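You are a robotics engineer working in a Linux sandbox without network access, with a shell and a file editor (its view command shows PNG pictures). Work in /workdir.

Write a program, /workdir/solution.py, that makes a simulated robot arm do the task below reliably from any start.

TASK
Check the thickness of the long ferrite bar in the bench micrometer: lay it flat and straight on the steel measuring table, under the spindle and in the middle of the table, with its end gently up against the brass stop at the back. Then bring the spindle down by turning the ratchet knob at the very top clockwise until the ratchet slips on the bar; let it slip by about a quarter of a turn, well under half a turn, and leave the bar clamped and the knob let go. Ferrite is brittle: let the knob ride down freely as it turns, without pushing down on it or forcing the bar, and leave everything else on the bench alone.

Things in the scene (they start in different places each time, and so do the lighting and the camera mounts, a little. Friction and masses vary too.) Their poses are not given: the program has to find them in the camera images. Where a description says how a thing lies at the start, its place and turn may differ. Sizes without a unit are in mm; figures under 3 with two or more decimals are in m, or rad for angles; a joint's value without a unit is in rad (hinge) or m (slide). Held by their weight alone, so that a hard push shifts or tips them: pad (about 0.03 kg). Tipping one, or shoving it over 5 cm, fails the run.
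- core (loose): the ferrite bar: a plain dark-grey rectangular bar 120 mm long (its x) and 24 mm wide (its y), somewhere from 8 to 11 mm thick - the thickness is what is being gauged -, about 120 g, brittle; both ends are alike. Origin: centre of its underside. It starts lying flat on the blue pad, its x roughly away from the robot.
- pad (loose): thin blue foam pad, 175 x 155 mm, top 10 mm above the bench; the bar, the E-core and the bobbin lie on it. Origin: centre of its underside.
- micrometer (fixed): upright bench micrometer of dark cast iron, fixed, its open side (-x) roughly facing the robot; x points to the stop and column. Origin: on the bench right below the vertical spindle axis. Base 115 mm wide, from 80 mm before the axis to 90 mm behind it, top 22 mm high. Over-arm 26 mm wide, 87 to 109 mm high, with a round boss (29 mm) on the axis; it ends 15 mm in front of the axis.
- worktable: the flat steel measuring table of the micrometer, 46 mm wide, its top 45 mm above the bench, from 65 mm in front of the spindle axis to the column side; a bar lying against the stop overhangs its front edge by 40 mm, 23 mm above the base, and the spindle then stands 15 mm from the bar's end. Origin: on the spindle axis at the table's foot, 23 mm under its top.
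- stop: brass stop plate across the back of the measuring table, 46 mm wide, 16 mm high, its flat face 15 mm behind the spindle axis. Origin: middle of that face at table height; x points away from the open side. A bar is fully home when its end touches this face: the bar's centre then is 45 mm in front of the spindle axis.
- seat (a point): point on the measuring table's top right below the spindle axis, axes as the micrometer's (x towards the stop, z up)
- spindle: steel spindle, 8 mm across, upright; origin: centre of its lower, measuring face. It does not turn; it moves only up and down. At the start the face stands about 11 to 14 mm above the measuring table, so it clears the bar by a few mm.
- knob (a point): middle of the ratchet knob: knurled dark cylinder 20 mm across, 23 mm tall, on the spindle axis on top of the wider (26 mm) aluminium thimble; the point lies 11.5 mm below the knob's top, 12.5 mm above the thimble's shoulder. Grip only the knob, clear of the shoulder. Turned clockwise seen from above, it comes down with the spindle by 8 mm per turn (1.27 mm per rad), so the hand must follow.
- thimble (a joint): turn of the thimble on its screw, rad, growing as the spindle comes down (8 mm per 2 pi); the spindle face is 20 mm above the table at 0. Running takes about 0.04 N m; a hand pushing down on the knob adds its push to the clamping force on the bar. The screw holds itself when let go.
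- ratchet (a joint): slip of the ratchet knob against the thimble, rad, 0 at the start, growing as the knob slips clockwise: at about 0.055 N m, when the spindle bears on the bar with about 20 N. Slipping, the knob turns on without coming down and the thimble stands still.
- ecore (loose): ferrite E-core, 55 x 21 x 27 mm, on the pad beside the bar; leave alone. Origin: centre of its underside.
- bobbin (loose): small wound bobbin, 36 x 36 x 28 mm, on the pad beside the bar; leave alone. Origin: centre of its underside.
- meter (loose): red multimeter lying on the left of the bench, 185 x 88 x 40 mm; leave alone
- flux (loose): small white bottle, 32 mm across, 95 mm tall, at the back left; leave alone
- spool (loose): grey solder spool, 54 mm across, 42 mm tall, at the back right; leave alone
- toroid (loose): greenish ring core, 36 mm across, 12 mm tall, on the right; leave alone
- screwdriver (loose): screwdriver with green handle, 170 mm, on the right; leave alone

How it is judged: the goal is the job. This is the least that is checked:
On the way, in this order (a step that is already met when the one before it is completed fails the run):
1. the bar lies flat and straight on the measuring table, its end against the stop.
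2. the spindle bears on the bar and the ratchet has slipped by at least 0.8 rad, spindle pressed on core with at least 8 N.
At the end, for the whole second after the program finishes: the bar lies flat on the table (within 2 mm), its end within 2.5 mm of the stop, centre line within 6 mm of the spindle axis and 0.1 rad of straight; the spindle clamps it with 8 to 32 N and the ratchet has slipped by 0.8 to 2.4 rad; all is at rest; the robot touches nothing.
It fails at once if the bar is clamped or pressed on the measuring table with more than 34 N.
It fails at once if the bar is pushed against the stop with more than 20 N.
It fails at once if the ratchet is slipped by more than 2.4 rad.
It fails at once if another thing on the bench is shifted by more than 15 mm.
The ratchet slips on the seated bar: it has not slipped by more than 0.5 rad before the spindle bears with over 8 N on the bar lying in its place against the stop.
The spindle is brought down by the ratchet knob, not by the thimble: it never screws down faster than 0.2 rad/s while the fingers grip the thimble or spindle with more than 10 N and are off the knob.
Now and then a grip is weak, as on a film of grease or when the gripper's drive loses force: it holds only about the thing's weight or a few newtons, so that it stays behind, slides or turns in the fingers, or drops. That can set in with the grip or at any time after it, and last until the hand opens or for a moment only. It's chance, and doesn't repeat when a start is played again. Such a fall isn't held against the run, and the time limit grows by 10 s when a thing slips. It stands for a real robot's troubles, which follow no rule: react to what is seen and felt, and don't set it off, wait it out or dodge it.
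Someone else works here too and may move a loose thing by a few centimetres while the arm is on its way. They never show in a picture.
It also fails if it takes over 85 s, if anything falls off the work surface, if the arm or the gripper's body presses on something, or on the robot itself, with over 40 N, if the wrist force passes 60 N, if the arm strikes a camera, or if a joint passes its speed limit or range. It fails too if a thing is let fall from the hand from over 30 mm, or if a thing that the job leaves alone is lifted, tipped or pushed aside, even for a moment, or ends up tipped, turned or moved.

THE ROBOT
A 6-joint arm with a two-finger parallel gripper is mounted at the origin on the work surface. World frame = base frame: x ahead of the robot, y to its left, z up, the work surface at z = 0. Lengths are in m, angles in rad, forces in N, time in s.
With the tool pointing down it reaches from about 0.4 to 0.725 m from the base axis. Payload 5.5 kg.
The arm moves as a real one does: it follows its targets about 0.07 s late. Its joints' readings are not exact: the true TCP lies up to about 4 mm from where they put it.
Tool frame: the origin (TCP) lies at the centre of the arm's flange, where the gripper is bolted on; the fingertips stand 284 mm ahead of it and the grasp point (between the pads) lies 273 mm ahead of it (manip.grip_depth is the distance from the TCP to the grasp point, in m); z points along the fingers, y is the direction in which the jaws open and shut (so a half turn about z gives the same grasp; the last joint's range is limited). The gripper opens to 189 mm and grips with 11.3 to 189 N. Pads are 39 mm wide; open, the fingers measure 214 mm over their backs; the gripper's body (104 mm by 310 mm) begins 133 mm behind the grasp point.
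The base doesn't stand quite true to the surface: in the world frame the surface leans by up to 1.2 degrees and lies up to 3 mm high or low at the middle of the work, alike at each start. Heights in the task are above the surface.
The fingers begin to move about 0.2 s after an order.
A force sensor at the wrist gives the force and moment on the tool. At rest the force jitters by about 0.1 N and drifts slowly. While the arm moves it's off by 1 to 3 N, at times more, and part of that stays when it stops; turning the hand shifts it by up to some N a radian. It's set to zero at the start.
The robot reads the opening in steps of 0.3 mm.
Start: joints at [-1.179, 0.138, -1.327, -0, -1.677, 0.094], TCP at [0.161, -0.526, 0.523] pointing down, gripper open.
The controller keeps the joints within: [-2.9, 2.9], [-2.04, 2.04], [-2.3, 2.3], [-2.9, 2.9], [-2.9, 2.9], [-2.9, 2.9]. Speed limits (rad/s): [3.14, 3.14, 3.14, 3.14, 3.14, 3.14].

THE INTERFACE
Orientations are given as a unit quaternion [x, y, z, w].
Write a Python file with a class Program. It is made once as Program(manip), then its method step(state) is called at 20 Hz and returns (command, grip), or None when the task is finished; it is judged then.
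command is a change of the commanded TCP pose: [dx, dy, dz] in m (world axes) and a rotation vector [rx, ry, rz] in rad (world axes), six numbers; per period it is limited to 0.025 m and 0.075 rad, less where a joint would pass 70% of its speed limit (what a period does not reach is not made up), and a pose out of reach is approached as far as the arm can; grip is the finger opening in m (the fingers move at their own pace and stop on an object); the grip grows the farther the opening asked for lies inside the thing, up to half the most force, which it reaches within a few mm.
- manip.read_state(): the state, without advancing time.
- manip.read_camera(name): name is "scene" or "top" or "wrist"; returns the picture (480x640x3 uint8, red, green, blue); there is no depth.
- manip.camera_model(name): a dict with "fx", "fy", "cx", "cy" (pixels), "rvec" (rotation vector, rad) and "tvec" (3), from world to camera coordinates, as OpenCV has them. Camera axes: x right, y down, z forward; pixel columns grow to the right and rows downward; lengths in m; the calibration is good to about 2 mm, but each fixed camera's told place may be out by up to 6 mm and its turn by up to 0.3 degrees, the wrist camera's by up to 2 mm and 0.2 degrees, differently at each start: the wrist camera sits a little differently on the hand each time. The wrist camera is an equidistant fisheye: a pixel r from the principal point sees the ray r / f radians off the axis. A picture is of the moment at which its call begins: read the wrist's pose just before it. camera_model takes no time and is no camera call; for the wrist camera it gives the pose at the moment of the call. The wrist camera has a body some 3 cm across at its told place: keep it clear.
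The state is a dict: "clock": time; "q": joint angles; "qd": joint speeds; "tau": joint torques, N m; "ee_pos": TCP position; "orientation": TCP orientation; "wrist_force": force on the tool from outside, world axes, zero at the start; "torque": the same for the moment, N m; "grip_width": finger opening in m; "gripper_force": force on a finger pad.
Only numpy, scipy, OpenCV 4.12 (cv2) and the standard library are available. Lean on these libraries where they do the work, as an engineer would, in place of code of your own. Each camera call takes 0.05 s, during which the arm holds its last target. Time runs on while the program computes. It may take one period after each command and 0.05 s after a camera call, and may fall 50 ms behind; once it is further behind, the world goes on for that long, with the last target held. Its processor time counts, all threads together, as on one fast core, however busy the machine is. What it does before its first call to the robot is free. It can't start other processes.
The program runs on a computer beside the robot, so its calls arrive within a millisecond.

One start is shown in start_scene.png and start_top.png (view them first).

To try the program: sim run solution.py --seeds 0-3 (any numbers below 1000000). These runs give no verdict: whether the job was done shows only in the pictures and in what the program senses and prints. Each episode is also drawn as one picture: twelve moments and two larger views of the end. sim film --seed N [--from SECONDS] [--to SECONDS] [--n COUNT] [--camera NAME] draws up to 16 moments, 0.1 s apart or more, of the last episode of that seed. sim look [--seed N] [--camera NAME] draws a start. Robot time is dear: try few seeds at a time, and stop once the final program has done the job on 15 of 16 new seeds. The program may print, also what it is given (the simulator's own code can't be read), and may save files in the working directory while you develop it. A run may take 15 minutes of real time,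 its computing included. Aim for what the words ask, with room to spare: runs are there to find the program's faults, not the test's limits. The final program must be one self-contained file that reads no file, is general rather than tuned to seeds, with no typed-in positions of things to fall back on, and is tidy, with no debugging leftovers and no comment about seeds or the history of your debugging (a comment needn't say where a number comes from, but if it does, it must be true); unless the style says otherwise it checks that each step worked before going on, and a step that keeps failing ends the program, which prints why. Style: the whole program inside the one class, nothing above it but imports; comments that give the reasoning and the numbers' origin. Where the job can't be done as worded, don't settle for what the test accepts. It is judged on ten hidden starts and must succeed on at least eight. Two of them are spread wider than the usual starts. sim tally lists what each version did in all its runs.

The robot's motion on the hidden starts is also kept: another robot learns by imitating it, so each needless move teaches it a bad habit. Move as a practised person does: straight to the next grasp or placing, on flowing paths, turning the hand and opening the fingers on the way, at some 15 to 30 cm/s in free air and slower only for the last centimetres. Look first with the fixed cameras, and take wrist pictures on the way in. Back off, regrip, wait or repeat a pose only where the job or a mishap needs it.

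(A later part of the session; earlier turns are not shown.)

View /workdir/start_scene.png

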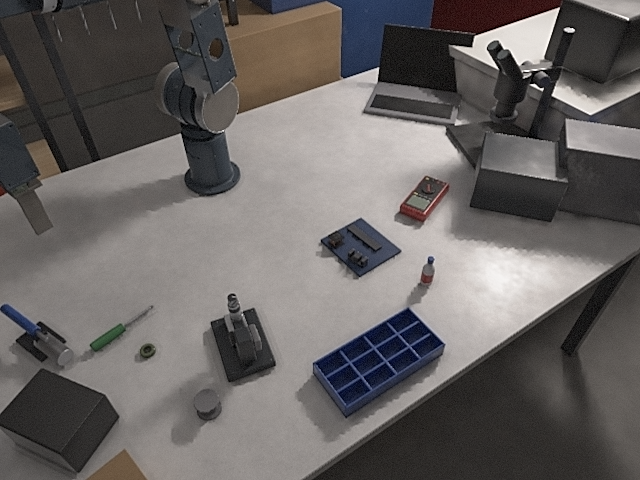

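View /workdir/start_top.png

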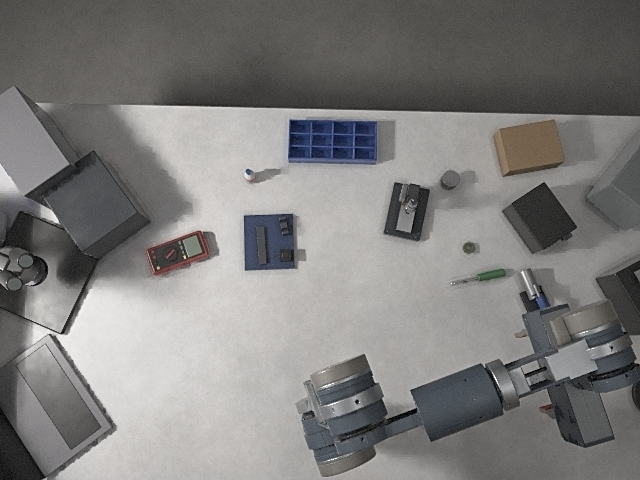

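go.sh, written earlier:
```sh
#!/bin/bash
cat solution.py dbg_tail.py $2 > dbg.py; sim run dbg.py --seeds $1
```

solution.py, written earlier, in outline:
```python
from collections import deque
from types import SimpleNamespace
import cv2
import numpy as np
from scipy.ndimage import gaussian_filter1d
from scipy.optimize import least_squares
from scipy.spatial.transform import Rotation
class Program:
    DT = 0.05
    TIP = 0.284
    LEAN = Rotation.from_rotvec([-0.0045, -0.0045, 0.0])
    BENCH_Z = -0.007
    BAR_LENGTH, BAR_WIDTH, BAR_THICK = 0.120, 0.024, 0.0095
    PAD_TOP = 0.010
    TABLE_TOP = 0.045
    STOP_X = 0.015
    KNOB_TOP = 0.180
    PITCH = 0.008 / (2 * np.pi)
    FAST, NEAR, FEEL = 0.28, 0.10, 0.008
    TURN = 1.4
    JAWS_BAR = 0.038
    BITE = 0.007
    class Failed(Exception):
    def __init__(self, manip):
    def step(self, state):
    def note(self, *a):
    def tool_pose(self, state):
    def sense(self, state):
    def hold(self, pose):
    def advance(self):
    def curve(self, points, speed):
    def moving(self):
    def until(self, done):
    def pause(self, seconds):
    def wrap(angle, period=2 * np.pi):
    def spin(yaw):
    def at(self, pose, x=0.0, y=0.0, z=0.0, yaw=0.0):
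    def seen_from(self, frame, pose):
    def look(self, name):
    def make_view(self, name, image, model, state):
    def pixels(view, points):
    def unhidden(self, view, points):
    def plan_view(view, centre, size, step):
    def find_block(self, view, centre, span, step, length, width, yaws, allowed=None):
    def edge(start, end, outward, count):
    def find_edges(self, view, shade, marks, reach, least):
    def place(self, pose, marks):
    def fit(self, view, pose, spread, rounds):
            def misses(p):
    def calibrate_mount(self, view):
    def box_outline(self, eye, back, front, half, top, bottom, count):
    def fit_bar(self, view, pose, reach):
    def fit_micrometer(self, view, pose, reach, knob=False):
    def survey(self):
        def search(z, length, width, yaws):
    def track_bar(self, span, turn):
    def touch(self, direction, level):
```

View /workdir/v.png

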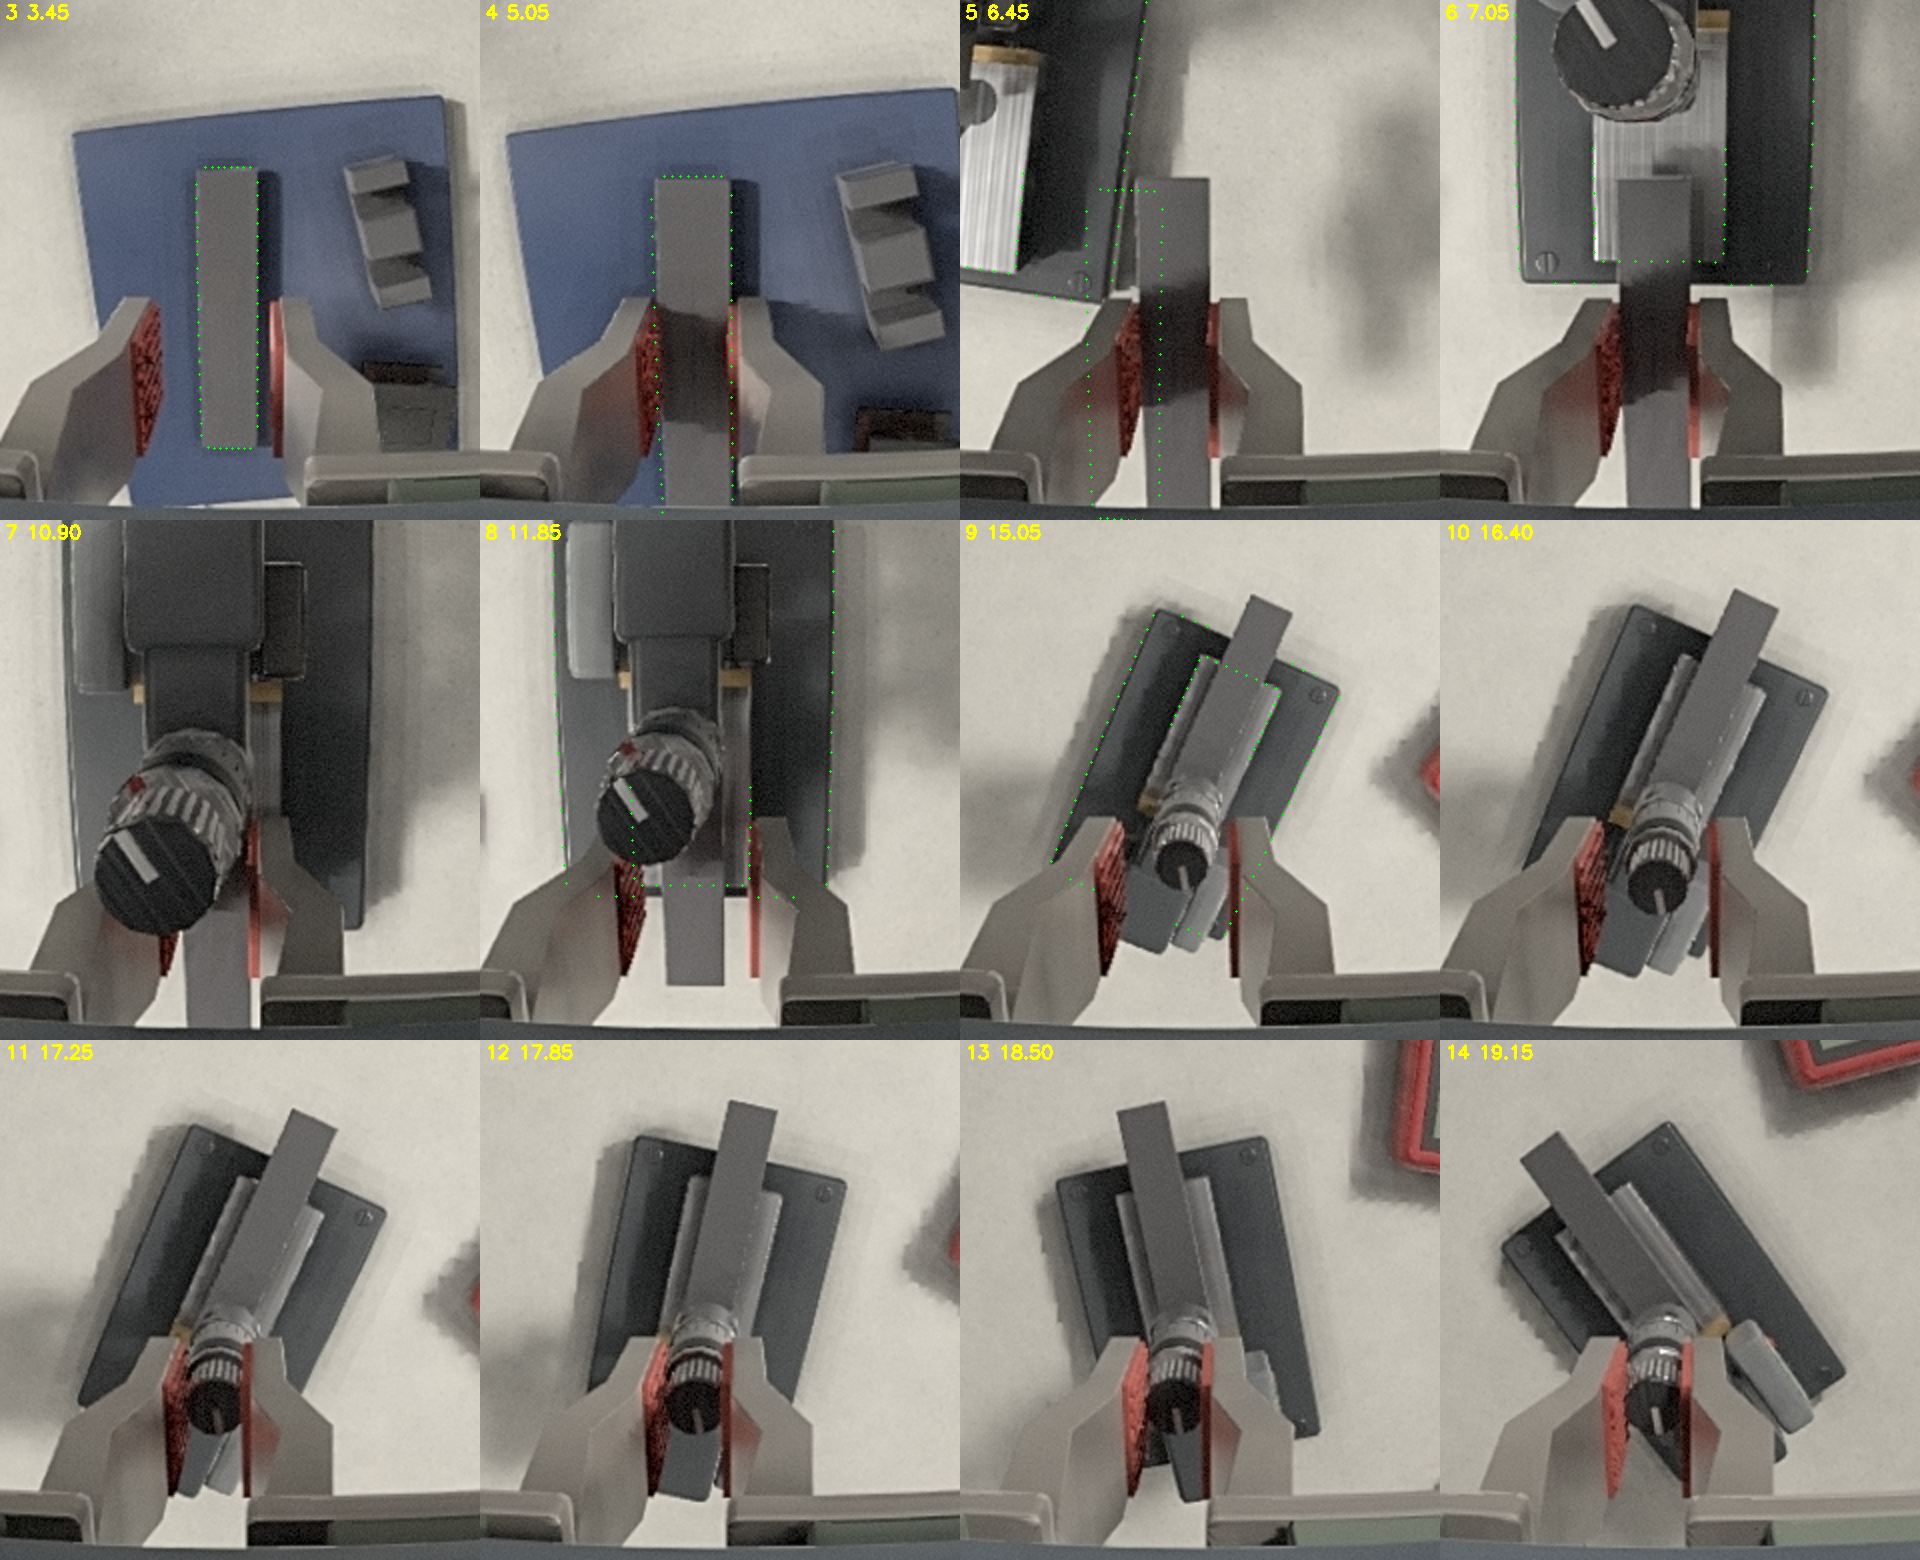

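```bash
cd /workdir; cat > kin.py <<'E'
import pickle,sys,glob,numpy as np
from scipy.spatial.transform import Rotation as R
from scipy.optimize import least_squares
from solution import Program
np.set_printoptions(precision=2,suppress=True,linewidth=220,floatmode='fixed')
def fk(q,g):
    h,a,L1,L2,L3,o,d=g
    R1=R.from_rotvec([0,0,q[0]]); R2=R1*R.from_rotvec([0,q[1],0]); R3=R2*R.from_rotvec([0,-q[2],0])
    R5=R3*R.from_rotvec([0,0,q[3]])*R.from_rotvec([0,-q[4],0]); R6=R5*R.from_rotvec([0,0,q[5]+np.pi])
    return R1.apply([a,d,h])+R2.apply([0,0,L1])+R3.apply([o,0,L2])+R5.apply([0,0,L3]),R6
if __name__=='__main__':
    L=pickle.load(open(sorted(glob.glob('d/r*'))[0],'rb'))['log'][::5]+pickle.load(open('d/w-90.pkl','rb'))[1][::5]
    r=least_squares(lambda g:np.concatenate([fk(s['q'],g)[0]-s['ee_pos'] for s in L]),[.3,0,.4,.4,.1,0,0])
    print(r.x*1000,abs(r.fun).max()*1000,[(fk(s['q'],r.x)[1]*R.from_quat(s['orientation']).inv()).as_rotvec()*1000 for s in L[::30]])
E
python3 kin.py
```

```text
[293.71   0.69 372.49 498.66 192.61  -0.22 -51.38] 0.3280851729154377 [array([-0.00, -0.00, -0.00]), array([-0.00,  0.00, -0.00]), array([-0.00, -0.00, -0.00]), array([ 0.00,  0.00, -0.00]), array([ 0.00, -0.00, -0.00]), array([0.00, 0.00, 0.00])]
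```

```bash
cd /workdir; cat > jl.py <<'E'
from kin import *
G=np.array([293.71,0.69,372.49,498.66,192.61,-0.22,-51.38])/1000
f=sys.argv[1]; f=sorted(glob.glob('d/r*'))[int(f)] if len(f)<4 else f
D=pickle.load(open(f,'rb')); p=Program(None)
a,b,k=float(sys.argv[2]),float(sys.argv[3]),int(sys.argv[4])
for s in [s for s in D['log'] if a<=s['clock']<=b][::k]:
    P=p.LEAN.apply(s['aim'][:3]+[0,0,p.TIP]); Q=p.LEAN*R.from_euler('xz',[np.pi,s['aim'][3]])
    e0=fk(s['q'],G)[0]-s['ee_pos']
    qc=least_squares(lambda q:np.r_[fk(q,G)[0]-e0-P,(fk(q,G)[1]*Q.inv()).as_rotvec()],s['q']).x
    print(f"{s['clock']:.2f}",'err',(qc-s['q'])[:5]*1000,'qd',s['qd'][:5]*1000,'tau',s['tau'],f"Fz {s['force'][2]:.1f}")
E
python3 jl.py -1 7 11.3 1; python3 jl.py -1 17 26 3
```

```text
7.00 err [-8.85 18.32  8.15  1.12 11.33] qd [-33.88 175.08  74.86   0.09 104.96] tau [-14.46 -29.95  68.01  -7.66   3.47  -0.82] Fz -1.6
7.05 err [-8.74 13.98  6.49  1.13  8.51] qd [-62.62 144.88  63.32   0.35  83.14] tau [-11.55 -31.38  68.27  -7.52   3.41  -0.69] Fz -1.6
7.15 err [-5.97  7.51  3.72  1.13  4.69] qd [-31.69  53.13  31.59  -1.13  21.92] tau [-11.78 -27.19  68.08  -7.20   4.01  -0.68] Fz -0.8
7.20 err [-5.46  6.36  3.17  1.14  3.79] qd [-39.30  57.16  32.70   0.38  33.71] tau [-10.56 -29.16  67.47  -7.05   3.81  -0.64] Fz -1.2
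7.25 err [-5.26  5.57  3.15  1.14  2.66] qd [-36.76  47.11  26.97   0.52  25.05] tau [-10.28 -30.37  67.66  -6.92   3.56  -0.62] Fz -2.0
7.30 err [-5.87  5.98  3.87  1.14  2.16] qd [-35.62  39.97  27.07  -0.15  15.00] tau [-10.79 -29.51  67.86  -6.76   3.70  -0.65] Fz -1.7
7.35 err [-7.02  7.22  5.02  1.14  2.19] qd [-43.01  44.96  34.70  -0.21  11.43] tau [-11.39 -28.26  67.95  -6.61   3.86  -0.65] Fz -0.9
7.40 err [-8.06  8.49  6.06  1.14  2.32] qd [-53.89  56.42  45.99  -0.23  12.36] tau [-11.68 -27.64  67.98  -6.44   3.92  -0.68] Fz -0.7
7.45 err [-8.44  9.10  6.50  1.15  2.38] qd [-65.41  68.37  56.58   0.05  15.62] tau [-11.46 -28.01  67.87  -6.29   3.89  -0.66] Fz -1.1
7.50 err [-7.91  8.76  6.09  1.15  2.34] qd [-69.51  75.29  61.15   0.28  16.45] tau [-10.87 -29.08  67.71  -6.14   3.82  -0.67] Fz -1.0
7.55 err [-6.62  7.56  4.93  1.15  2.26] qd [-68.03  73.46  57.83   0.57  16.26] tau [-10.19 -30.35  67.46  -5.98   3.75  -0.65] Fz -1.2
7.60 err [-4.91  5.91  3.32  1.16  2.20] qd [-56.55  62.42  47.58  -0.49  15.83] tau [ -9.66 -31.38  67.20  -5.81   3.70  -0.65] Fz -1.6
7.65 err [-3.18  4.22  1.65  1.16  2.18] qd [-40.96  47.93  32.90  -0.67  15.24] tau [ -9.42 -31.94  67.04  -5.64   3.70  -0.65] Fz -1.3
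7.70 err [-1.76  2.80  0.23  1.15  2.18] qd [-26.85  32.99  18.18   0.21  16.52] tau [ -9.41 -32.09  66.93  -5.49   3.70  -0.64] Fz -1.5
7.75 err [-0.82  1.86 -0.72  1.15  2.20] qd [-13.99  19.91   4.23   0.57  16.10] tau [ -9.65 -31.88  66.93  -5.32   3.72  -0.63] Fz -1.5
7.80 err [-0.37  1.41 -1.25  1.15  2.24] qd [-4.73 12.10  0.14 -0.23 14.11] tau [ -9.98 -31.86  65.75  -5.16   3.84  -0.64] Fz -1.5
7.85 err [-0.25  1.27 -1.74  1.14  2.27] qd [-0.60  6.89  0.19  0.36 16.76] tau [-10.28 -31.20  63.06  -5.01   3.85  -0.65] Fz -1.4
7.90 err [-0.25  1.28 -2.22  1.14  2.25] qd [ 0.01  5.23 -0.42 -0.15 17.89] tau [ -9.99 -30.85  60.12  -4.87   3.81  -0.63] Fz -1.2
7.95 err [-0.26  1.33 -2.71  1.14  2.23] qd [ 0.81  6.12  0.60  0.94 16.43] tau [ -9.72 -30.77  56.89  -4.71   3.79  -0.65] Fz -1.2
8.00 err [-0.27  1.36 -3.19  1.14  2.21] qd [-0.05  6.32 -0.34  0.04 16.50] tau [ -9.58 -30.80  53.28  -4.56   3.81  -0.66] Fz -1.2
8.05 err [-0.27  1.38 -3.67  1.13  2.21] qd [-0.36  6.88 -0.17 -0.52 15.41] tau [ -9.48 -30.82  49.27  -4.41   3.84  -0.65] Fz -1.6
8.10 err [-0.28  1.38 -4.15  1.14  2.20] qd [ 0.12  5.92 -0.12 -0.22 15.51] tau [ -9.41 -30.86  44.81  -4.26   3.84  -0.64] Fz -1.0
8.15 err [-0.28  1.38 -4.63  1.13  2.19] qd [ 0.07  5.62  0.96 -0.13 16.16] tau [ -9.33 -30.87  39.93  -4.10   3.84  -0.66] Fz -1.1
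8.20 err [-0.28  1.40 -5.11  1.14  2.23] qd [-0.31  5.29  1.43  0.43 13.60] tau [ -9.24 -30.25  34.62  -3.95   3.98  -0.65] Fz 0.9
8.25 err [-0.28  0.75 -4.52  1.14  0.55] qd [-0.24  5.89  0.54  0.29 14.58] tau [ -9.20 -29.25  28.89  -3.80   4.20  -0.65] Fz 2.6
8.30 err [-0.28  0.56 -4.52  1.15  0.01] qd [0.79 0.54 0.14 0.31 3.84] tau [ -9.08 -30.49  26.27  -3.63   3.77  -0.65] Fz 2.1
8.35 err [-0.28  0.57 -4.52  1.15 -0.01] qd [-0.71  0.06  0.63  0.06  1.03] tau [ -8.96 -31.73  23.52  -3.49   3.42  -0.65] Fz 2.3
8.40 err [-0.28  0.57 -4.52  1.14 -0.00] qd [ 0.19  0.50  1.00  0.40 -0.27] tau [ -8.88 -31.54  19.61  -3.32   3.36  -0.66] Fz 2.0
8.45 err [-0.28  0.57 -4.52  1.14 -0.01] qd [ 0.67 -0.30 -0.11 -0.80 -0.09] tau [ -8.79 -31.54  15.70  -3.17   3.26  -0.67] Fz 2.3
8.50 err [-0.28  0.57 -4.01  1.14 -0.03] qd [  0.34  -0.21 -16.35  -0.06  -0.47] tau [ -8.72 -31.61  18.47  -3.02   3.12  -0.64] Fz 2.5
8.55 err [-0.28  0.57 -3.21  1.14 -0.04] qd [  0.27  -0.20 -13.76   0.32   0.25] tau [ -8.62 -31.70  18.69  -2.87   2.98  -0.66] Fz 2.2
8.60 err [-0.28  0.60 -2.93  1.18 -0.02] qd [ 0.07 -0.28  1.01  0.12 -1.68] tau [ -8.58 -31.75  15.02  -2.78   2.93  -0.65] Fz 13.1
8.65 err [-0.28  0.60 -2.93  1.17 -0.02] qd [-0.27 -0.47  1.45  0.12  0.20] tau [ -8.57 -31.74  15.00  -2.79   2.93  -0.65] Fz 12.7
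8.70 err [-0.28  0.60 -2.93  1.17 -0.02] qd [ 0.72 -0.27 -0.69 -0.04  0.16] tau [ -8.58 -31.74  14.99  -2.77   2.92  -0.65] Fz 12.7
8.75 err [-0.28  0.59 -2.91  1.17 -0.06] qd [ 0.95 -0.18 -0.78  0.16  1.45] tau [ -8.60 -31.75  14.99  -2.76   2.92  -0.65] Fz 12.6
8.80 err [-0.28  0.52 -2.81  1.17 -0.23] qd [-0.39 -0.08 -0.60 -0.70  0.83] tau [ -8.58 -31.87  15.09  -2.79   2.89  -0.65] Fz 12.8
8.85 err [-0.30  0.36 -2.53  1.17 -0.66] qd [-0.26  0.03  0.06  0.20  0.30] tau [ -8.57 -32.43  15.46  -2.77   2.75  -0.65] Fz 12.7
8.90 err [-0.40  0.21 -1.94  1.18 -1.40] qd [ 0.21 -0.33 -0.19  0.10  0.25] tau [ -8.64 -33.76  16.52  -2.78   2.32  -0.66] Fz 12.7
8.95 err [-0.76  0.27 -0.87  1.18 -2.41] qd [-0.18 -0.21 -0.45  0.45  0.13] tau [ -9.16 -35.27  18.87  -2.80   1.56  -0.68] Fz 12.8
9.00 err [-1.53  0.84  0.84  1.18 -3.55] qd [-0.26 -0.07 -0.52 -0.08 -0.23] tau [-11.04 -35.04  23.24  -2.78   0.37  -0.75] Fz 12.7
9.05 err [-2.76  2.11  3.24  1.17 -4.67] qd [-6.81 -0.42  0.09 -0.67  0.87] tau [-12.16 -30.42  30.38  -2.76  -1.10  -0.64] Fz 13.0
9.10 err [-4.07  4.19  6.29  1.17 -5.62] qd [-15.76   1.08   0.24   0.12  -0.62] tau [-12.08 -20.42  40.61  -2.78  -2.65  -0.67] Fz 13.5
9.15 err [-5.35  6.65  9.69  1.24 -6.32] qd [-26.54  11.64  13.67  -0.12  -8.49] tau [-12.79 -11.49  50.72  -2.76  -4.02  -0.68] Fz 37.0
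9.20 err [-6.40  8.70 12.11  1.23 -6.03] qd [-38.75  38.52  44.15  -0.12 -22.27] tau [-12.64 -12.61  51.79  -2.73  -3.11  -0.68] Fz 31.8
9.25 err [-7.07  9.92 13.53  1.24 -5.52] qd [-48.08  55.25  62.34   0.01 -16.66] tau [-12.29 -13.88  52.32  -2.73  -2.84  -0.70] Fz 31.4
9.30 err [-7.36 10.53 14.22  1.24 -5.26] qd [-53.17  65.16  75.26   1.17 -13.15] tau [-11.92 -14.59  52.18  -2.73  -2.79  -0.71] Fz 31.1
9.35 err [-7.43 10.77 14.51  1.24 -5.20] qd [-57.73  70.18  79.95  -1.02 -10.01] tau [-11.65 -15.09  51.92  -2.71  -2.81  -0.70] Fz 31.5
9.40 err [-7.38 10.83 14.59  1.25 -5.20] qd [-57.71  71.81  82.87   0.47  -8.96] tau [-11.50 -15.44  51.75  -2.69  -2.82  -0.69] Fz 32.1
9.45 err [-7.24 10.75 14.52  1.26 -5.21] qd [-56.77  72.96  83.66   0.58  -9.99] tau [-11.41 -15.69  51.68  -2.69  -2.80  -0.69] Fz 32.1
9.50 err [-6.93 10.44 14.16  1.26 -5.18] qd [-56.14  72.05  82.98   0.10  -9.54] tau [-11.29 -16.00  51.59  -2.69  -2.81  -0.71] Fz 31.9
9.55 err [-6.36  9.78 13.42  1.27 -5.10] qd [-54.09  69.73  79.57  -0.17  -9.51] tau [-11.09 -16.43  51.46  -2.70  -2.78  -0.69] Fz 31.7
9.60 err [-5.55  8.80 12.29  1.27 -4.97] qd [-49.52  63.41  72.84  -0.19 -10.02] tau [-10.85 -16.98  51.25  -2.67  -2.77  -0.70] Fz 32.8
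9.65 err [-4.60  7.60 10.92  1.27 -4.81] qd [-42.44  53.93  63.57   1.28  -8.45] tau [-10.66 -17.45  51.06  -2.66  -2.78  -0.67] Fz 32.3
9.70 err [-3.66  6.40  9.53  1.28 -4.64] qd [-34.15  43.88  50.49  -0.95  -6.66] tau [-10.55 -17.77  50.91  -2.64  -2.77  -0.66] Fz 32.2
9.75 err [-2.89  5.41  8.38  1.28 -4.49] qd [-25.69  32.67  38.78  -0.30  -5.38] tau [-10.57 -17.87  50.89  -2.66  -2.74  -0.67] Fz 32.2
9.80 err [-2.38  4.74  7.61  1.27 -4.37] qd [-18.54  25.00  28.85  -0.02  -4.81] tau [-10.71 -17.84  50.97  -2.65  -2.73  -0.69] Fz 32.1
9.85 err [-2.13  4.41  7.22  1.28 -4.30] qd [-14.10  19.05  22.59   0.35  -3.53] tau [-10.88 -17.61  51.09  -2.65  -2.70  -0.67] Fz 32.4
9.90 err [-2.05  4.30  7.10  1.27 -4.26] qd [-11.52  16.03  17.31  -0.06  -2.38] tau [-11.06 -17.44  51.25  -2.63  -2.68  -0.68] Fz 31.8
9.95 err [-2.04  4.28  7.07  1.28 -4.24] qd [-9.88 14.71 17.29 -0.06 -3.34] tau [-11.17 -17.37  51.33  -2.65  -2.66  -0.69] Fz 32.2
10.00 err [-2.06  4.28  7.08  1.28 -4.23] qd [-9.51 14.91 16.92  0.16 -1.24] tau [-11.21 -17.37  51.35  -2.64  -2.66  -0.70] Fz 31.9
10.05 err [-2.06  4.29  7.09  1.28 -4.23] qd [-10.83  15.10  16.07  -1.00  -2.02] tau [-11.21 -17.41  51.36  -2.64  -2.64  -0.67] Fz 31.9
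10.10 err [-2.07  4.30  7.09  1.28 -4.23] qd [-10.53  14.60  16.94  -0.06  -2.24] tau [-11.19 -17.44  51.35  -2.63  -2.64  -0.69] Fz 32.1
10.15 err [-2.07  4.30  7.10  1.28 -4.23] qd [-10.42  14.98  16.12  -0.31  -2.31] tau [-11.21 -17.51  51.38  -2.63  -2.64  -0.69] Fz 31.8
10.20 err [-2.08  4.31  7.10  1.28 -4.22] qd [-10.60  14.21  17.34   0.17  -1.24] tau [-11.20 -17.55  51.38  -2.63  -2.62  -0.67] Fz 32.0
10.25 err [-2.08  4.30  7.10  1.28 -4.22] qd [-10.14  14.63  18.12  -0.25  -1.71] tau [-11.19 -17.59  51.38  -2.62  -2.63  -0.69] Fz 32.2
10.30 err [-2.07  4.31  7.11  1.28 -4.23] qd [-10.24  15.44  17.50   0.40  -1.82] tau [-11.16 -17.64  51.38  -2.63  -2.65  -0.68] Fz 32.2
10.35 err [-2.07  4.31  7.11  1.28 -4.23] qd [-10.53  15.04  16.82  -0.33  -3.22] tau [-11.17 -17.69  51.39  -2.63  -2.64  -0.68] Fz 31.7
10.40 err [-0.85  2.64  5.17  1.25 -3.91] qd [-7.33 14.11 16.46  0.09 -6.20] tau [-11.61 -17.57  51.55  -2.63  -2.40  -0.68] Fz 33.0
10.45 err [-0.54  2.14  4.60  1.27 -3.70] qd [-0.13  0.74  0.86 -0.68  0.37] tau [-10.64 -19.68  50.42  -2.63  -2.35  -0.64] Fz 32.8
10.50 err [-0.54  2.15  4.60  1.27 -3.71] qd [-0.20  0.29 -0.11  1.34  0.30] tau [ -9.15 -22.89  48.65  -2.62  -2.29  -0.57] Fz 32.6
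10.55 err [-0.54  2.15  4.60  1.26 -3.71] qd [ 0.83  0.31  0.32 -0.18 -0.71] tau [ -9.53 -22.42  48.75  -2.62  -2.30  -0.53] Fz 32.4
10.60 err [-0.54  2.15  4.60  1.27 -3.71] qd [-0.10  0.53 -0.41 -0.47 -0.59] tau [ -9.70 -22.14  48.85  -2.62  -2.29  -0.53] Fz 32.6
10.65 err [-0.54  2.15  4.60  1.27 -3.70] qd [ 0.01  0.17  0.67 -0.56  0.18] tau [ -9.78 -22.04  48.86  -2.63  -2.28  -0.53] Fz 32.4
10.70 err [-0.54  2.15  4.60  1.27 -3.70] qd [ 0.09  0.21  0.03  0.34 -1.23] tau [ -9.80 -22.03  48.88  -2.62  -2.29  -0.54] Fz 32.3
10.75 err [-0.54  2.15  4.60  1.27 -3.70] qd [-0.05  0.08  0.37 -0.39 -0.60] tau [ -9.79 -22.01  48.89  -2.62  -2.31  -0.52] Fz 32.3
10.80 err [-0.54  2.15  4.60  1.27 -3.71] qd [ 0.42  0.45 -0.02  0.02 -0.47] tau [ -9.81 -22.02  48.89  -2.63  -2.30  -0.51] Fz 32.2
10.85 err [-0.54  2.15  4.61  1.27 -3.71] qd [0.15 0.35 0.15 0.06 0.25] tau [ -9.78 -22.00  48.89  -2.62  -2.30  -0.53] Fz 32.2
10.90 err [-0.54  2.15  4.60  1.27 -3.70] qd [ 0.09  0.15 -0.20 -0.00  0.76] tau [ -9.80 -21.99  48.87  -2.62  -2.28  -0.54] Fz 32.5
11.00 err [-0.54  2.15  4.60  1.27 -3.70] qd [-0.51 -0.06  0.13 -0.96 -0.88] tau [ -9.80 -22.01  48.90  -2.64  -2.29  -0.52] Fz 32.1
11.05 err [-0.54  2.15  4.60  1.27 -3.70] qd [ 0.92  0.35 -0.29 -0.32 -0.29] tau [ -9.79 -22.00  48.89  -2.63  -2.31  -0.52] Fz 32.3
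11.10 err [-0.54  2.15  4.61  1.27 -3.71] qd [ 0.33  0.30 -0.56 -0.03  0.22] tau [ -9.79 -22.00  48.89  -2.62  -2.30  -0.54] Fz 32.4
11.15 err [-0.54  2.15  4.60  1.27 -3.71] qd [ 0.46 -0.50  1.00  0.07 -0.05] tau [ -9.81 -22.00  48.87  -2.62  -2.29  -0.53] Fz 32.1
11.20 err [-0.61  2.13  4.42  1.26 -4.04] qd [ -0.44  -5.22 -16.49  -7.79 -37.89] tau [ -9.80 -22.01  48.15  -2.63  -2.41  -0.53] Fz 12.0
11.25 err [-0.66  2.02  4.31  1.10 -4.16] qd [ 11.98  -7.32 -10.05 -28.25 -27.99] tau [ -9.60 -25.68  45.74  -2.63  -2.48  -0.53] Fz 14.6
11.30 err [-0.52  1.89  4.31  0.97 -4.24] qd [14.56 -7.74  1.70  0.06 -1.20] tau [ -9.56 -25.39  47.55  -2.63  -2.49  -0.53] Fz 22.0
17.00 err [-0.03 -0.30 -1.10 -1.51  0.94] qd [-0.41  0.21 -0.40 -0.14  0.33] tau [-10.33 -38.84  21.48   2.23   3.04  -0.66] Fz 4.8
17.15 err [-0.03 -0.30 -1.10 -1.50  0.94] qd [-0.04  0.45  0.41 -0.68  0.63] tau [-10.32 -38.84  21.36   2.21   3.03  -0.63] Fz 4.5
17.35 err [-0.03 -0.33 -0.60 -1.51  0.41] qd [-0.04 -0.74 -0.10 -0.29 -0.02] tau [-10.31 -38.95  22.04   2.21   2.85  -0.54] Fz 4.5
17.50 err [-0.02 -0.38  0.07 -1.51 -0.30] qd [ 0.01  0.80 -0.23 -0.19  1.37] tau [-10.37 -39.54  26.27   1.13   1.05   0.93] Fz 4.2
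17.65 err [-0.02 -0.39  0.16 -1.51 -0.39] qd [-0.10 -0.10 -1.85 -0.34 -0.01] tau [-10.47 -39.91  28.31   0.88   0.13   1.05] Fz 0.7
17.80 err [-0.03 -0.38 -0.37 -1.52  0.21] qd [-0.10  0.43  0.16 -0.32 -0.19] tau [-10.59 -39.91  26.83   0.99   0.50   0.94] Fz -3.2
18.00 err [-0.04 -0.30 -1.86 -1.54  1.82] qd [-0.19 -0.00  0.41 -0.07 -0.29] tau [-10.72 -39.45  21.71   1.12   2.07   1.08] Fz -9.3
18.15 err [-0.04 -0.23 -1.59 -1.51  1.65] qd [-0.45  0.83 -2.98 -0.36  2.49] tau [-10.84 -39.08  20.60   1.20   2.88   0.93] Fz 0.6
18.30 err [-0.04 -0.22 -1.52 -1.51  1.56] qd [ 0.50  0.03 -1.71 -0.11  1.34] tau [-10.92 -39.31  20.76   1.29   2.98   0.93] Fz 0.7
18.45 err [-0.04 -0.21 -1.47 -1.51  1.53] qd [ 0.54 -0.42 -1.49 -0.08  1.60] tau [-10.98 -39.52  21.02   1.38   2.98   0.93] Fz 0.0
18.65 err [-0.04 -0.19 -1.47 -1.51  1.53] qd [ 0.54  0.54 -1.74 -0.16  2.10] tau [-11.03 -39.71  20.99   1.43   3.02   1.05] Fz -0.7
18.80 err [-0.04 -0.17 -1.36 -1.51  1.40] qd [ 0.37  0.34 -2.30 -0.19  1.59] tau [-11.09 -39.94  20.92   1.49   3.09   0.94] Fz 0.6
18.95 err [-0.04 -0.16 -1.37 -1.51  1.42] qd [-0.33 -0.17 -2.47 -0.04  1.69] tau [-11.12 -40.17  21.02   1.54   3.11   0.92] Fz -0.3
19.10 err [-0.04 -0.15 -1.27 -1.50  1.31] qd [ 0.18 -0.36 -2.08 -0.48  1.49] tau [-11.13 -40.43  20.97   1.55   3.17   0.92] Fz 0.6
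19.30 err [-0.04 -0.13 -1.20 -1.51  1.26] qd [-0.11 -0.41 -1.70  0.10  1.98] tau [-11.15 -40.69  21.13   1.58   3.21   1.04] Fz 0.1
19.45 err [-0.04 -0.11 -1.19 -1.50  1.23] qd [ 0.11 -0.42 -1.97 -0.12  3.03] tau [-11.14 -40.90  20.94   1.55   3.26   0.94] Fz 0.8
19.60 err [-0.04 -0.10 -1.13 -1.50  1.17] qd [-0.16  0.54 -1.80 -0.13  1.85] tau [-11.13 -41.20  21.10   1.53   3.32   0.92] Fz -0.1
19.75 err [-0.04 -0.09 -1.04 -1.50  1.09] qd [-0.44 -0.04 -2.37  0.43  2.71] tau [-11.10 -41.45  21.11   1.50   3.34   0.92] Fz 0.5
19.95 err [-0.05 -0.07 -0.94 -1.50  0.98] qd [ 0.47 -0.00 -2.21 -0.24  1.87] tau [-11.05 -41.69  21.20   1.43   3.36   1.05] Fz 0.6
20.10 err [-0.05 -0.06 -0.94 -1.50  0.99] qd [ 0.53  0.16 -1.58 -0.30  1.17] tau [-11.00 -41.92  21.22   1.39   3.40   0.95] Fz 0.2
20.25 err [-0.05 -0.05 -0.82 -1.50  0.87] qd [ 0.34 -0.17 -0.69  0.81  0.99] tau [-10.93 -42.17  21.33   1.31   3.43   0.92] Fz -0.0
20.40 err [-0.05 -0.03 -0.78 -1.51  0.82] qd [-0.75 -0.55 -1.40  0.83  1.52] tau [-10.84 -42.33  21.36   1.23   3.42   0.92] Fz 0.3
20.60 err [-0.04 -0.04 -0.76 -1.50  0.77] qd [ 0.19 -0.11 -2.28 -0.06  1.48] tau [-10.72 -42.73  21.26   1.12   3.46   1.06] Fz 0.2
20.75 err [-0.02 -0.10 -0.82 -1.51  0.76] qd [-0.38  0.31 -1.81 -0.62  2.46] tau [-10.63 -42.88  21.25   1.01   3.48   0.92] Fz -0.0
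20.90 err [ 0.03 -0.24 -0.75 -1.50  0.54] qd [ 0.22  0.32 -2.80  0.15  2.02] tau [-10.20 -44.69  20.89   0.90   3.45   0.94] Fz 0.6
21.05 err [ 0.11 -0.49 -0.80 -1.50  0.40] qd [-0.20 -0.43 -2.88  0.87  1.60] tau [ -9.73 -46.76  20.71   0.76   3.35   0.93] Fz 1.4
21.25 err [ 0.13 -0.54 -0.61 -1.51  0.23] qd [ 0.10 -0.16 -0.12 -0.19  0.00] tau [ -9.48 -47.92  20.87   0.63   3.23   1.05] Fz 0.9
21.40 err [ 0.17 -0.64 -0.69 -1.50  0.25] qd [-0.17 -0.81 -2.23  0.13  1.31] tau [ -9.20 -48.75  20.90   0.49   3.14   0.93] Fz 0.4
21.55 err [ 0.23 -0.81 -0.79 -1.50  0.18] qd [-0.30 -0.34 -1.70  0.16  1.49] tau [ -8.92 -49.67  20.72   0.36   3.10   0.92] Fz 0.9
21.70 err [ 0.27 -0.93 -0.69 -1.50  0.02] qd [ 0.81  0.31 -0.46  0.43 -0.21] tau [ -8.53 -51.13  20.57   0.19   3.01   0.92] Fz 1.0
21.90 err [ 0.29 -0.98 -0.59 -1.51 -0.07] qd [-0.54  0.02 -2.40 -0.59  1.92] tau [ -8.29 -51.81  20.73   0.09   2.92   1.05] Fz 0.8
22.05 err [ 0.31 -1.03 -0.63 -1.51 -0.02] qd [-0.07  0.72 -2.47 -0.45  2.61] tau [ -8.08 -52.23  20.91  -0.07   2.82   0.93] Fz 0.0
22.20 err [ 0.31 -1.01 -0.66 -1.51  0.04] qd [ 0.66  0.31 -0.60 -0.21  0.94] tau [ -7.93 -52.26  20.88  -0.20   2.79   0.91] Fz -0.7
22.35 err [ 0.41 -0.98 -0.60 -1.51 -0.02] qd [ 0.05  0.78 -1.83 -0.42  1.86] tau [ -7.56 -52.16  20.70  -0.35   2.79   0.92] Fz -0.0
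22.55 err [ 0.50 -0.91 -0.61 -1.51  0.08] qd [-0.07  0.33 -2.33 -0.21  1.63] tau [ -6.83 -51.17  21.02  -0.48   2.77   1.04] Fz -1.1
22.70 err [ 0.66 -0.85 -0.57 -1.51  0.07] qd [ 0.60 -0.11 -1.19 -0.18  0.30] tau [ -6.13 -50.67  20.96  -0.59   2.78   0.92] Fz -0.1
22.85 err [ 0.86 -0.67 -0.55 -1.52  0.19] qd [ 0.44 -0.00 -0.84  0.62 -0.02] tau [ -5.16 -49.01  21.03  -0.71   2.84   0.94] Fz -0.7
23.00 err [ 1.09 -0.51 -0.55 -1.52  0.28] qd [ 0.51  0.82 -0.60  0.18  1.19] tau [ -3.90 -47.03  21.01  -0.80   2.96   0.96] Fz -0.1
23.20 err [ 1.33 -0.39 -0.51 -1.52  0.31] qd [-0.34  0.18 -0.54 -0.10  0.58] tau [ -2.95 -46.02  20.92  -0.89   3.05   1.08] Fz 0.6
23.35 err [ 1.59 -0.19 -0.40 -1.52  0.39] qd [ 0.17  0.25 -0.49 -0.02 -0.07] tau [ -1.62 -44.10  21.38  -0.97   3.08   0.96] Fz 0.5
23.50 err [ 1.89  0.06 -0.29 -1.52  0.52] qd [-0.71 -0.53  1.12  0.20  0.14] tau [ -0.30 -41.82  22.08  -1.05   3.12   0.95] Fz 0.1
23.65 err [ 2.18  0.30 -0.20 -1.52  0.67] qd [-0.16 -0.53  0.45 -0.18 -0.75] tau [  1.34 -39.05  22.82  -1.10   3.18   0.95] Fz 0.0
23.85 err [ 2.55  0.59 -0.01 -1.52  0.77] qd [ 0.05 -0.63  0.16 -0.37  0.19] tau [  2.73 -36.58  23.52  -1.13   3.26   1.09] Fz 0.7
24.00 err [ 2.88  0.86  0.11 -1.52  0.92] qd [-0.20  0.51  0.11 -0.86  0.14] tau [  4.50 -33.55  24.49  -1.15   3.30   0.97] Fz 0.4
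24.15 err [ 3.31  0.90  0.95 -1.51  0.32] qd [-0.10  1.60  1.29  0.94 -1.21] tau [  6.31 -33.76  26.39  -1.17   3.15   0.94] Fz 7.3
24.30 err [ 3.71  0.99  2.52 -1.51 -1.05] qd [-0.33  0.45  0.06  0.06  0.50] tau [  8.23 -32.26  33.26  -1.16   1.50   0.96] Fz 9.4
24.50 err [ 4.08  1.07  4.24 -1.50 -2.62] qd [ 0.74  1.22  2.14  0.05 -0.28] tau [  9.85 -31.10  41.10  -1.14  -0.74   1.06] Fz 11.6
24.65 err [ 4.37  1.19  6.01 -1.48 -4.20] qd [ 5.48  1.33  0.63 -1.87 -0.35] tau [  8.92 -29.96  49.27  -1.09  -3.07   0.95] Fz 13.9
24.80 err [ 4.19  1.17  7.59 -1.45 -5.75] qd [ 0.70  0.27  1.32 -0.78 -0.55] tau [  9.96 -29.02  56.99  -1.06  -5.38   0.96] Fz 15.5
24.95 err [ 4.30  1.08  8.74 -1.45 -6.41] qd [ 0.74  3.65  6.21 -0.65 -9.62] tau [ 10.35 -31.72  60.84  -0.98  -6.06   0.97] Fz 8.8
25.15 err [ 4.34  0.56  8.75 -1.45 -6.23] qd [-0.07  1.75  2.42 -0.27 -4.02] tau [ 10.70 -34.52  63.03  -0.91  -6.66   0.99] Fz 4.1
25.30 err [ 4.35  0.31  8.75 -1.44 -6.16] qd [ 0.04  1.48  1.65  0.18 -1.18] tau [ 10.89 -35.90  64.04  -0.85  -6.95   0.61] Fz 2.0
25.45 err [ 4.40  0.20  8.71 -1.44 -6.06] qd [ 0.41  0.62  1.91  0.23 -1.43] tau [ 11.08 -36.48  64.59  -0.82  -7.06   0.64] Fz 0.6
25.60 err [ 4.38  0.13  8.64 -1.44 -5.99] qd [-0.40 -0.15 -0.57  0.07  0.42] tau [ 11.07 -36.50  64.57  -0.83  -7.08   0.71] Fz 0.6
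25.75 err [ 4.38  0.13  8.63 -1.44 -5.99] qd [ 0.16  0.51  0.00 -0.46  1.00] tau [ 11.06 -36.49  64.58  -0.84  -7.07   0.69] Fz 0.7
25.90 err [ 4.38  0.13  8.63 -1.44 -5.99] qd [ 0.38  0.31 -0.05  0.27 -0.64] tau [ 11.07 -36.49  64.57  -0.82  -7.08   0.71] Fz 0.8
```

```bash
cd /workdir; cat > tail_touch.py <<'E'


_Q = Program
class Program(_Q):
    def poke(s, pose, name):
        s.route=[(s.at(pose,z=.035),.15),(s.at(pose,z=.006),.04),(s.at(pose,z=-.008),.006)]
        yield from s.until(lambda: len(s.route)<2 and s.hand[2]<pose[2]+.0062)
        free=np.mean(s.forces,0)
        while s.moving() and s.force[2]-free[2]<2: yield
        s.note('POKE '+name,(s.hand-pose)*1000,s.hand,s.force-free)
        s.hold(s.aim); s.route=[(s.at(pose,z=.035),.1)]
        yield from s.until(lambda: not s.route)
    def work(s):
        s.calibrate_mount(s.look("wrist")); s.survey(); yield
        s.jaws=.038
        high = s.at(s.bar, z=0.27); middle = (s.hand + high) / 2; middle[:2] *= 1.25
        s.route = s.curve([middle, high, s.at(s.bar, z=0.12)], s.FAST)
        yield from s.until(lambda: not s.moving())
        yield from s.track_bar(.26,.5)
        s.route=[(s.at(s.bar,z=.04),.15)]
        yield from s.until(lambda: not s.moving())
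        yield from s.track_bar(.22,.2)
        s.jaws=0.002
        yield from s.pause(.4)
        yield from s.poke(s.bar,'bar')
        yield from s.poke(s.at(s.bar,y=.032,z=-.0095),'pad')
        front=s.at(s.mic,x=-.11,z=.08)
        s.route=[(s.at(s.aim,z=.05),.2),(s.at(s.mic,x=-.13,z=.1),.25),(front,.2)]
        yield from s.until(lambda: not s.moving())
        s.mic,_=s.fit_micrometer(s.look('wrist'),s.mic,18)
        s.route=[(s.at(s.mic,x=-.09,z=.065),.1)]
        yield from s.until(lambda: not s.moving())
        s.mic,_=s.fit_micrometer(s.look('wrist'),s.mic,6)
        yield from s.poke(s.at(s.mic,x=-.06,z=.047),'table(47)')
        s.route=[(s.at(s.mic,x=-.06,z=.215),.2)]
        yield from s.until(lambda: not s.route)
        s.look('wrist')
        yield from s.poke(s.at(s.mic,z=.182),'knob(182)')
        yield from s.until(lambda: not s.moving())
E
./go.sh 0-2 tail_touch.py
```

```text
seed 0: ran (19.05 s, 0.3 s of it while the program computed)
  peaks (forces smoothed over 0.04 s; joint_speed as a share of its limit): {'wrist_N': 13.56, 'joint_speed': 0.35}
  printed:
    0.00 mount 0 [ 0.1628 -0.5262  0.2359 -1.2729] 0.7955
    0.00 top mic 0.7759 [ 0.5532  0.2439  0.011  -0.3   ]
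    0.00 top bar 0.7455 [ 0.5073 -0.0376  0.012   0.4   ]
    3.35 wrist bar 0.8255 [ 0.4976 -0.0417  0.012   0.4   ]
    3.40 bar 2 [ 0.4976 -0.0419  0.0101  0.3947] 1.0
    4.50 wrist bar 0.8336 [ 0.4976 -0.0419  0.0101  0.3947]
    4.55 bar 3 [ 0.4981 -0.042   0.0109  0.3912] 1.0
    6.70 POKE bar [ 0.2011 -0.1165  2.0889  0.1361] [ 0.4983 -0.0421  0.0129  0.3914] [-1.4381  0.7785  8.4918]
    8.85 POKE pad [0.2106 0.2402 3.0708 0.3256] [ 0.4861 -0.0122  0.0044  0.3916] [-2.1005  0.984  11.4566]
    11.15 mic 4 [ 0.5399  0.2402 -0.0098 -0.2931] 0.9605
    11.85 mic 5 [ 0.5393  0.2405 -0.0098 -0.2951] 0.9571
    13.85 POKE table(47) [0.162  0.0048 2.0262 0.0275] [ 0.482   0.258   0.0392 -0.2951] [-2.2321  1.0006  8.5984]
    17.00 POKE knob(182) [ 0.4292 -0.4086  2.536   0.0243] [ 0.5397  0.2401  0.1747 -0.2951] [-0.5017 -0.4768  8.2093]
    d/r14932_5941.pkl
seed 1: stopped at 9.42 s: the force at the wrist passed 60 N (9.42 s, 0.3 s of it while the program computed)
  peaks (forces smoothed over 0.04 s; joint_speed as a share of its limit): {'wrist_N': 60.42, 'joint_speed': 0.18}
  printed:
    0.00 mount 0 [ 0.1647 -0.5261  0.2353 -1.2731] 0.9318
    0.00 top mic 0.7871 [ 0.6159 -0.0884  0.011   0.25  ]
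    0.00 top bar 0.6348 [ 0.6587  0.1519  0.012  -0.1   ]
    4.20 wrist bar 0.4398 [ 0.6616  0.1409  0.012  -0.15  ]
    4.25 bar 2 [ 0.6587  0.1381  0.0076 -0.0937] 0.9556
    5.35 wrist bar 0.6725 [ 0.6602  0.1379  0.0076 -0.0937]
    5.40 bar 3 [ 0.6591  0.1381  0.0074 -0.0875] 0.9375
    7.00 POKE bar [ 0.2649 -0.3553  5.5051 -0.0135] [ 0.6593  0.1378  0.013  -0.0875] [-1.7449  0.0356  7.8721]
seed 2: ran (19.5 s, 0.3 s of it while the program computed)
  peaks (forces smoothed over 0.04 s; joint_speed as a share of its limit): {'wrist_N': 11.14, 'joint_speed': 0.16}
  printed:
    0.00 mount 0 [ 0.1626 -0.5262  0.2346 -1.278 ] 0.9091
    0.00 top mic 0.866 [ 0.649  0.145  0.011 -0.25 ]
    0.00 top bar 0.6897 [ 0.5395 -0.2241  0.012  -1.1   ]
    3.00 wrist bar 0.5088 [ 0.5269 -0.2216  0.012  -1.15  ]
    3.05 bar 2 [ 0.5248 -0.2229  0.011  -1.0824] 1.0
    4.10 wrist bar 0.8669 [ 0.5248 -0.2229  0.011  -1.0824]
    4.15 bar 3 [ 0.5248 -0.2227  0.0113 -1.0786] 1.0
    6.40 POKE bar [-0.0497 -0.5174  1.7119  0.0507] [ 0.5248 -0.2232  0.0131 -1.0785] [-1.7102  0.7788  9.6107]
    8.60 POKE pad [ 0.1031 -0.1844  2.7603  0.3092] [ 0.5531 -0.2077  0.0046 -1.0782] [-1.5574  1.1627  8.9226]
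    11.25 mic 4 [ 0.6294  0.1415 -0.0092 -0.2503] 0.9474
    11.95 mic 5 [ 0.6288  0.1419 -0.0089 -0.2508] 0.9571
    14.10 POKE table(47) [0.162  0.0451 1.2714 0.1264] [ 0.5708  0.1568  0.0393 -0.2507] [-2.0771 -0.2626  9.0564]
    17.45 POKE knob(182) [ 0.2397 -0.1852  1.2813 -0.0197] [ 0.629   0.1417  0.1743 -0.2508] [-0.5325 -0.0886  4.7487]
    d/r14934_5943.pkl
seed 0 drawn, picture: /workdir/pics/film_8_0.png
seed 1 drawn, picture: /workdir/pics/film_8_1.png
seed 2 drawn, picture: /workdir/pics/film_8_2.png
3 run
```

```bash
cd /workdir; cat > t1.py <<'E'
import pickle,glob,time,numpy as np,cv2
from solution import Program
np.set_printoptions(precision=2,suppress=True,linewidth=200)
def sets():
    for t_,mo in (('233',[.0003,.0005,.0005]),('-90',[-.0001,.0023,-.0001])):
        o,log=pickle.load(open(f'd/w{t_}.pkl','rb')); yield t_,[(*x,np.array(mo)) for x in o]
    for f in sorted(glob.glob('d/r*')): yield f,pickle.load(open(f,'rb'))['pics'][:12]
for name,pics in sets():
    p=Program(None); p.sense(pics[0][3]); top=[x for x in pics if x[0]=='top'][0]
    p.look=lambda n:p.make_view(*top[:4]); p.survey(); print(name)
    for i,x in enumerate(pics):
        if x[0]!='wrist' or x[3]['clock']<1: continue
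        p.mount=x[4]; v=p.make_view(*x[:4]); out=[]
        if np.linalg.norm(v.flange[:2]-p.bar[:2])<.08:
            plan=p.plan_view(v,np.r_[p.bar[:2],.004],201,.002)
            blue=((plan[...,2]-plan[...,0])/plan.mean(2)>.25).astype('u1')
            k=max(cv2.findContours(blue,0,1)[0],key=lambda k:cv2.pointPolygonTest(cv2.convexHull(k),(100,100),True))
            (a,b),(w,h),an=cv2.minAreaRect(k); an=(an-np.degrees(p.bar[3])+45)%90-45+np.degrees(p.bar[3])
            pose=np.r_[p.bar[0]+(a-100)*.002,p.bar[1]+(b-100)*.002,.004,np.radians(an)]
            m=p.box_outline(p.seen_from(pose,np.r_[v.eye,0]),-.0875,.0875,.0775,0,-.010,(20,20))
            for g in (1,2.2):
                sh=255*(v.image[...,0]/255)**g
                q,s=p.fit(v,pose,[.02,.02,.01,.1],[(r,[(sh,m,3.)]) for r in (10,4,3)]); out+=[q[2]*1e3-10,s]
            print('  pad',i,round(v.eye[2],3),np.array(out))
        elif np.linalg.norm(v.flange[:2]-p.mic[:2])<.18:
            im=v.image
            for g in (1,2.2):
                v.image=255*(im/255)**g; q,s=p.fit_micrometer(v,p.mic,18); out+=[*q[:3]*1e3,s]
            print('  mic',i,round(v.eye[2],3),np.array(out))
E
python3 t1.py
```

```text
233
  pad 2 0.461 [-9.3   1.   -8.32  1.  ]
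  pad 3 0.362 [-9.31  1.   -8.63  1.  ]
  pad 4 0.3 [-8.8   1.   -8.41  0.98]
  mic 5 0.463 [540.33 240.08 -10.01   0.97 540.34 240.13  -9.35   0.97]
  mic 6 0.364 [540.17 240.04  -9.88   0.92 540.19 240.08  -9.48   0.92]
  mic 7 0.312 [539.97 240.13  -9.92   0.91 540.05 240.13  -9.5    0.91]
  mic 8 0.302 [539.72 240.29  -9.79   0.96 539.82 240.27  -9.4    0.96]
  mic 10 0.473 [539.89 240.43  -9.73   1.   540.05 240.4   -9.11   1.  ]
  mic 11 0.471 [539.05 241.22 -10.09   0.93 539.45 241.22  -9.68   0.94]
-90
  pad 2 0.461 [8.3  0.3  9.23 0.36]
  pad 3 0.363 [-10.     0.42  -9.69   0.39]
  pad 4 0.301 [-6.  0. -6.  0.]
  mic 5 0.461 [ 611.28 -104.96   -9.68    0.97  611.46 -104.91   -9.03    0.95]
  mic 6 0.362 [ 611.72 -104.66   -9.62    0.87  611.83 -104.62   -9.1     0.8 ]
  mic 7 0.31 [ 611.78 -104.56   -9.39    0.87  611.9  -104.54   -8.88    0.82]
  mic 8 0.3 [ 611.83 -104.59   -9.43    0.96  612.03 -104.51   -8.9     0.96]
  mic 10 0.472 [ 611.2  -105.04   -9.5     1.    611.28 -105.     -8.96    1.  ]
  mic 11 0.47 [ 611.45 -105.04   -7.87    1.    611.71 -104.98   -7.41    1.  ]
d/r14692_4071.pkl
  pad 2 0.415 [-8.88  0.98 -7.95  0.95]
  pad 3 0.304 [-9.59  1.   -9.14  0.97]
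  pad 4 0.248 [-9.23  0.4  -8.88  0.46]
  mic 5 0.312 [539.34 242.93 -12.33   0.77 541.33 241.5   -4.14   0.56]
  mic 6 0.294 [539.7  240.33  -9.75   0.93 539.76 240.31  -9.37   0.89]
  mic 7 0.282 [539.62 240.62 -10.04   0.92 539.51 240.61  -9.43   0.89]
  mic 8 0.313 [539.63 240.56  -9.83   0.85 539.58 240.51  -9.2    0.85]
  mic 9 0.428 [541.02 240.02  -9.64   0.84 540.79 240.09  -9.03   0.86]
  mic 10 0.4 [540.91 240.29  -9.64   0.85 540.75 240.32  -9.17   0.85]
  mic 11 0.4 [540.97 240.25  -9.33   0.85 540.95 240.22  -8.92   0.85]
d/r14932_5941.pkl
  pad 2 0.377 [-9.35  1.   -8.52  1.  ]
  pad 3 0.293 [-9.5   1.   -9.05  1.  ]
  mic 4 0.317 [539.93 240.2   -9.85   0.96 539.95 240.2   -9.4    0.96]
  mic 5 0.3 [539.25 240.55  -9.83   0.96 539.48 240.46  -9.33   0.96]
  mic 6 0.402 [539.51 240.57  -9.55   1.   539.77 240.59  -9.38   0.97]
d/r14934_5943.pkl
  pad 2 0.378 [-8.87  1.   -8.57  0.88]
  pad 3 0.297 [-8.86  1.   -8.36  1.  ]
  mic 4 0.317 [629.43 141.53  -9.17   0.95 629.5  141.52  -8.85   0.96]
  mic 5 0.302 [628.77 141.89  -8.93   0.96 629.03 141.79  -8.52   0.96]
  mic 6 0.404 [629.14 141.62  -7.64   1.   629.89 141.46  -7.84   0.93]
```

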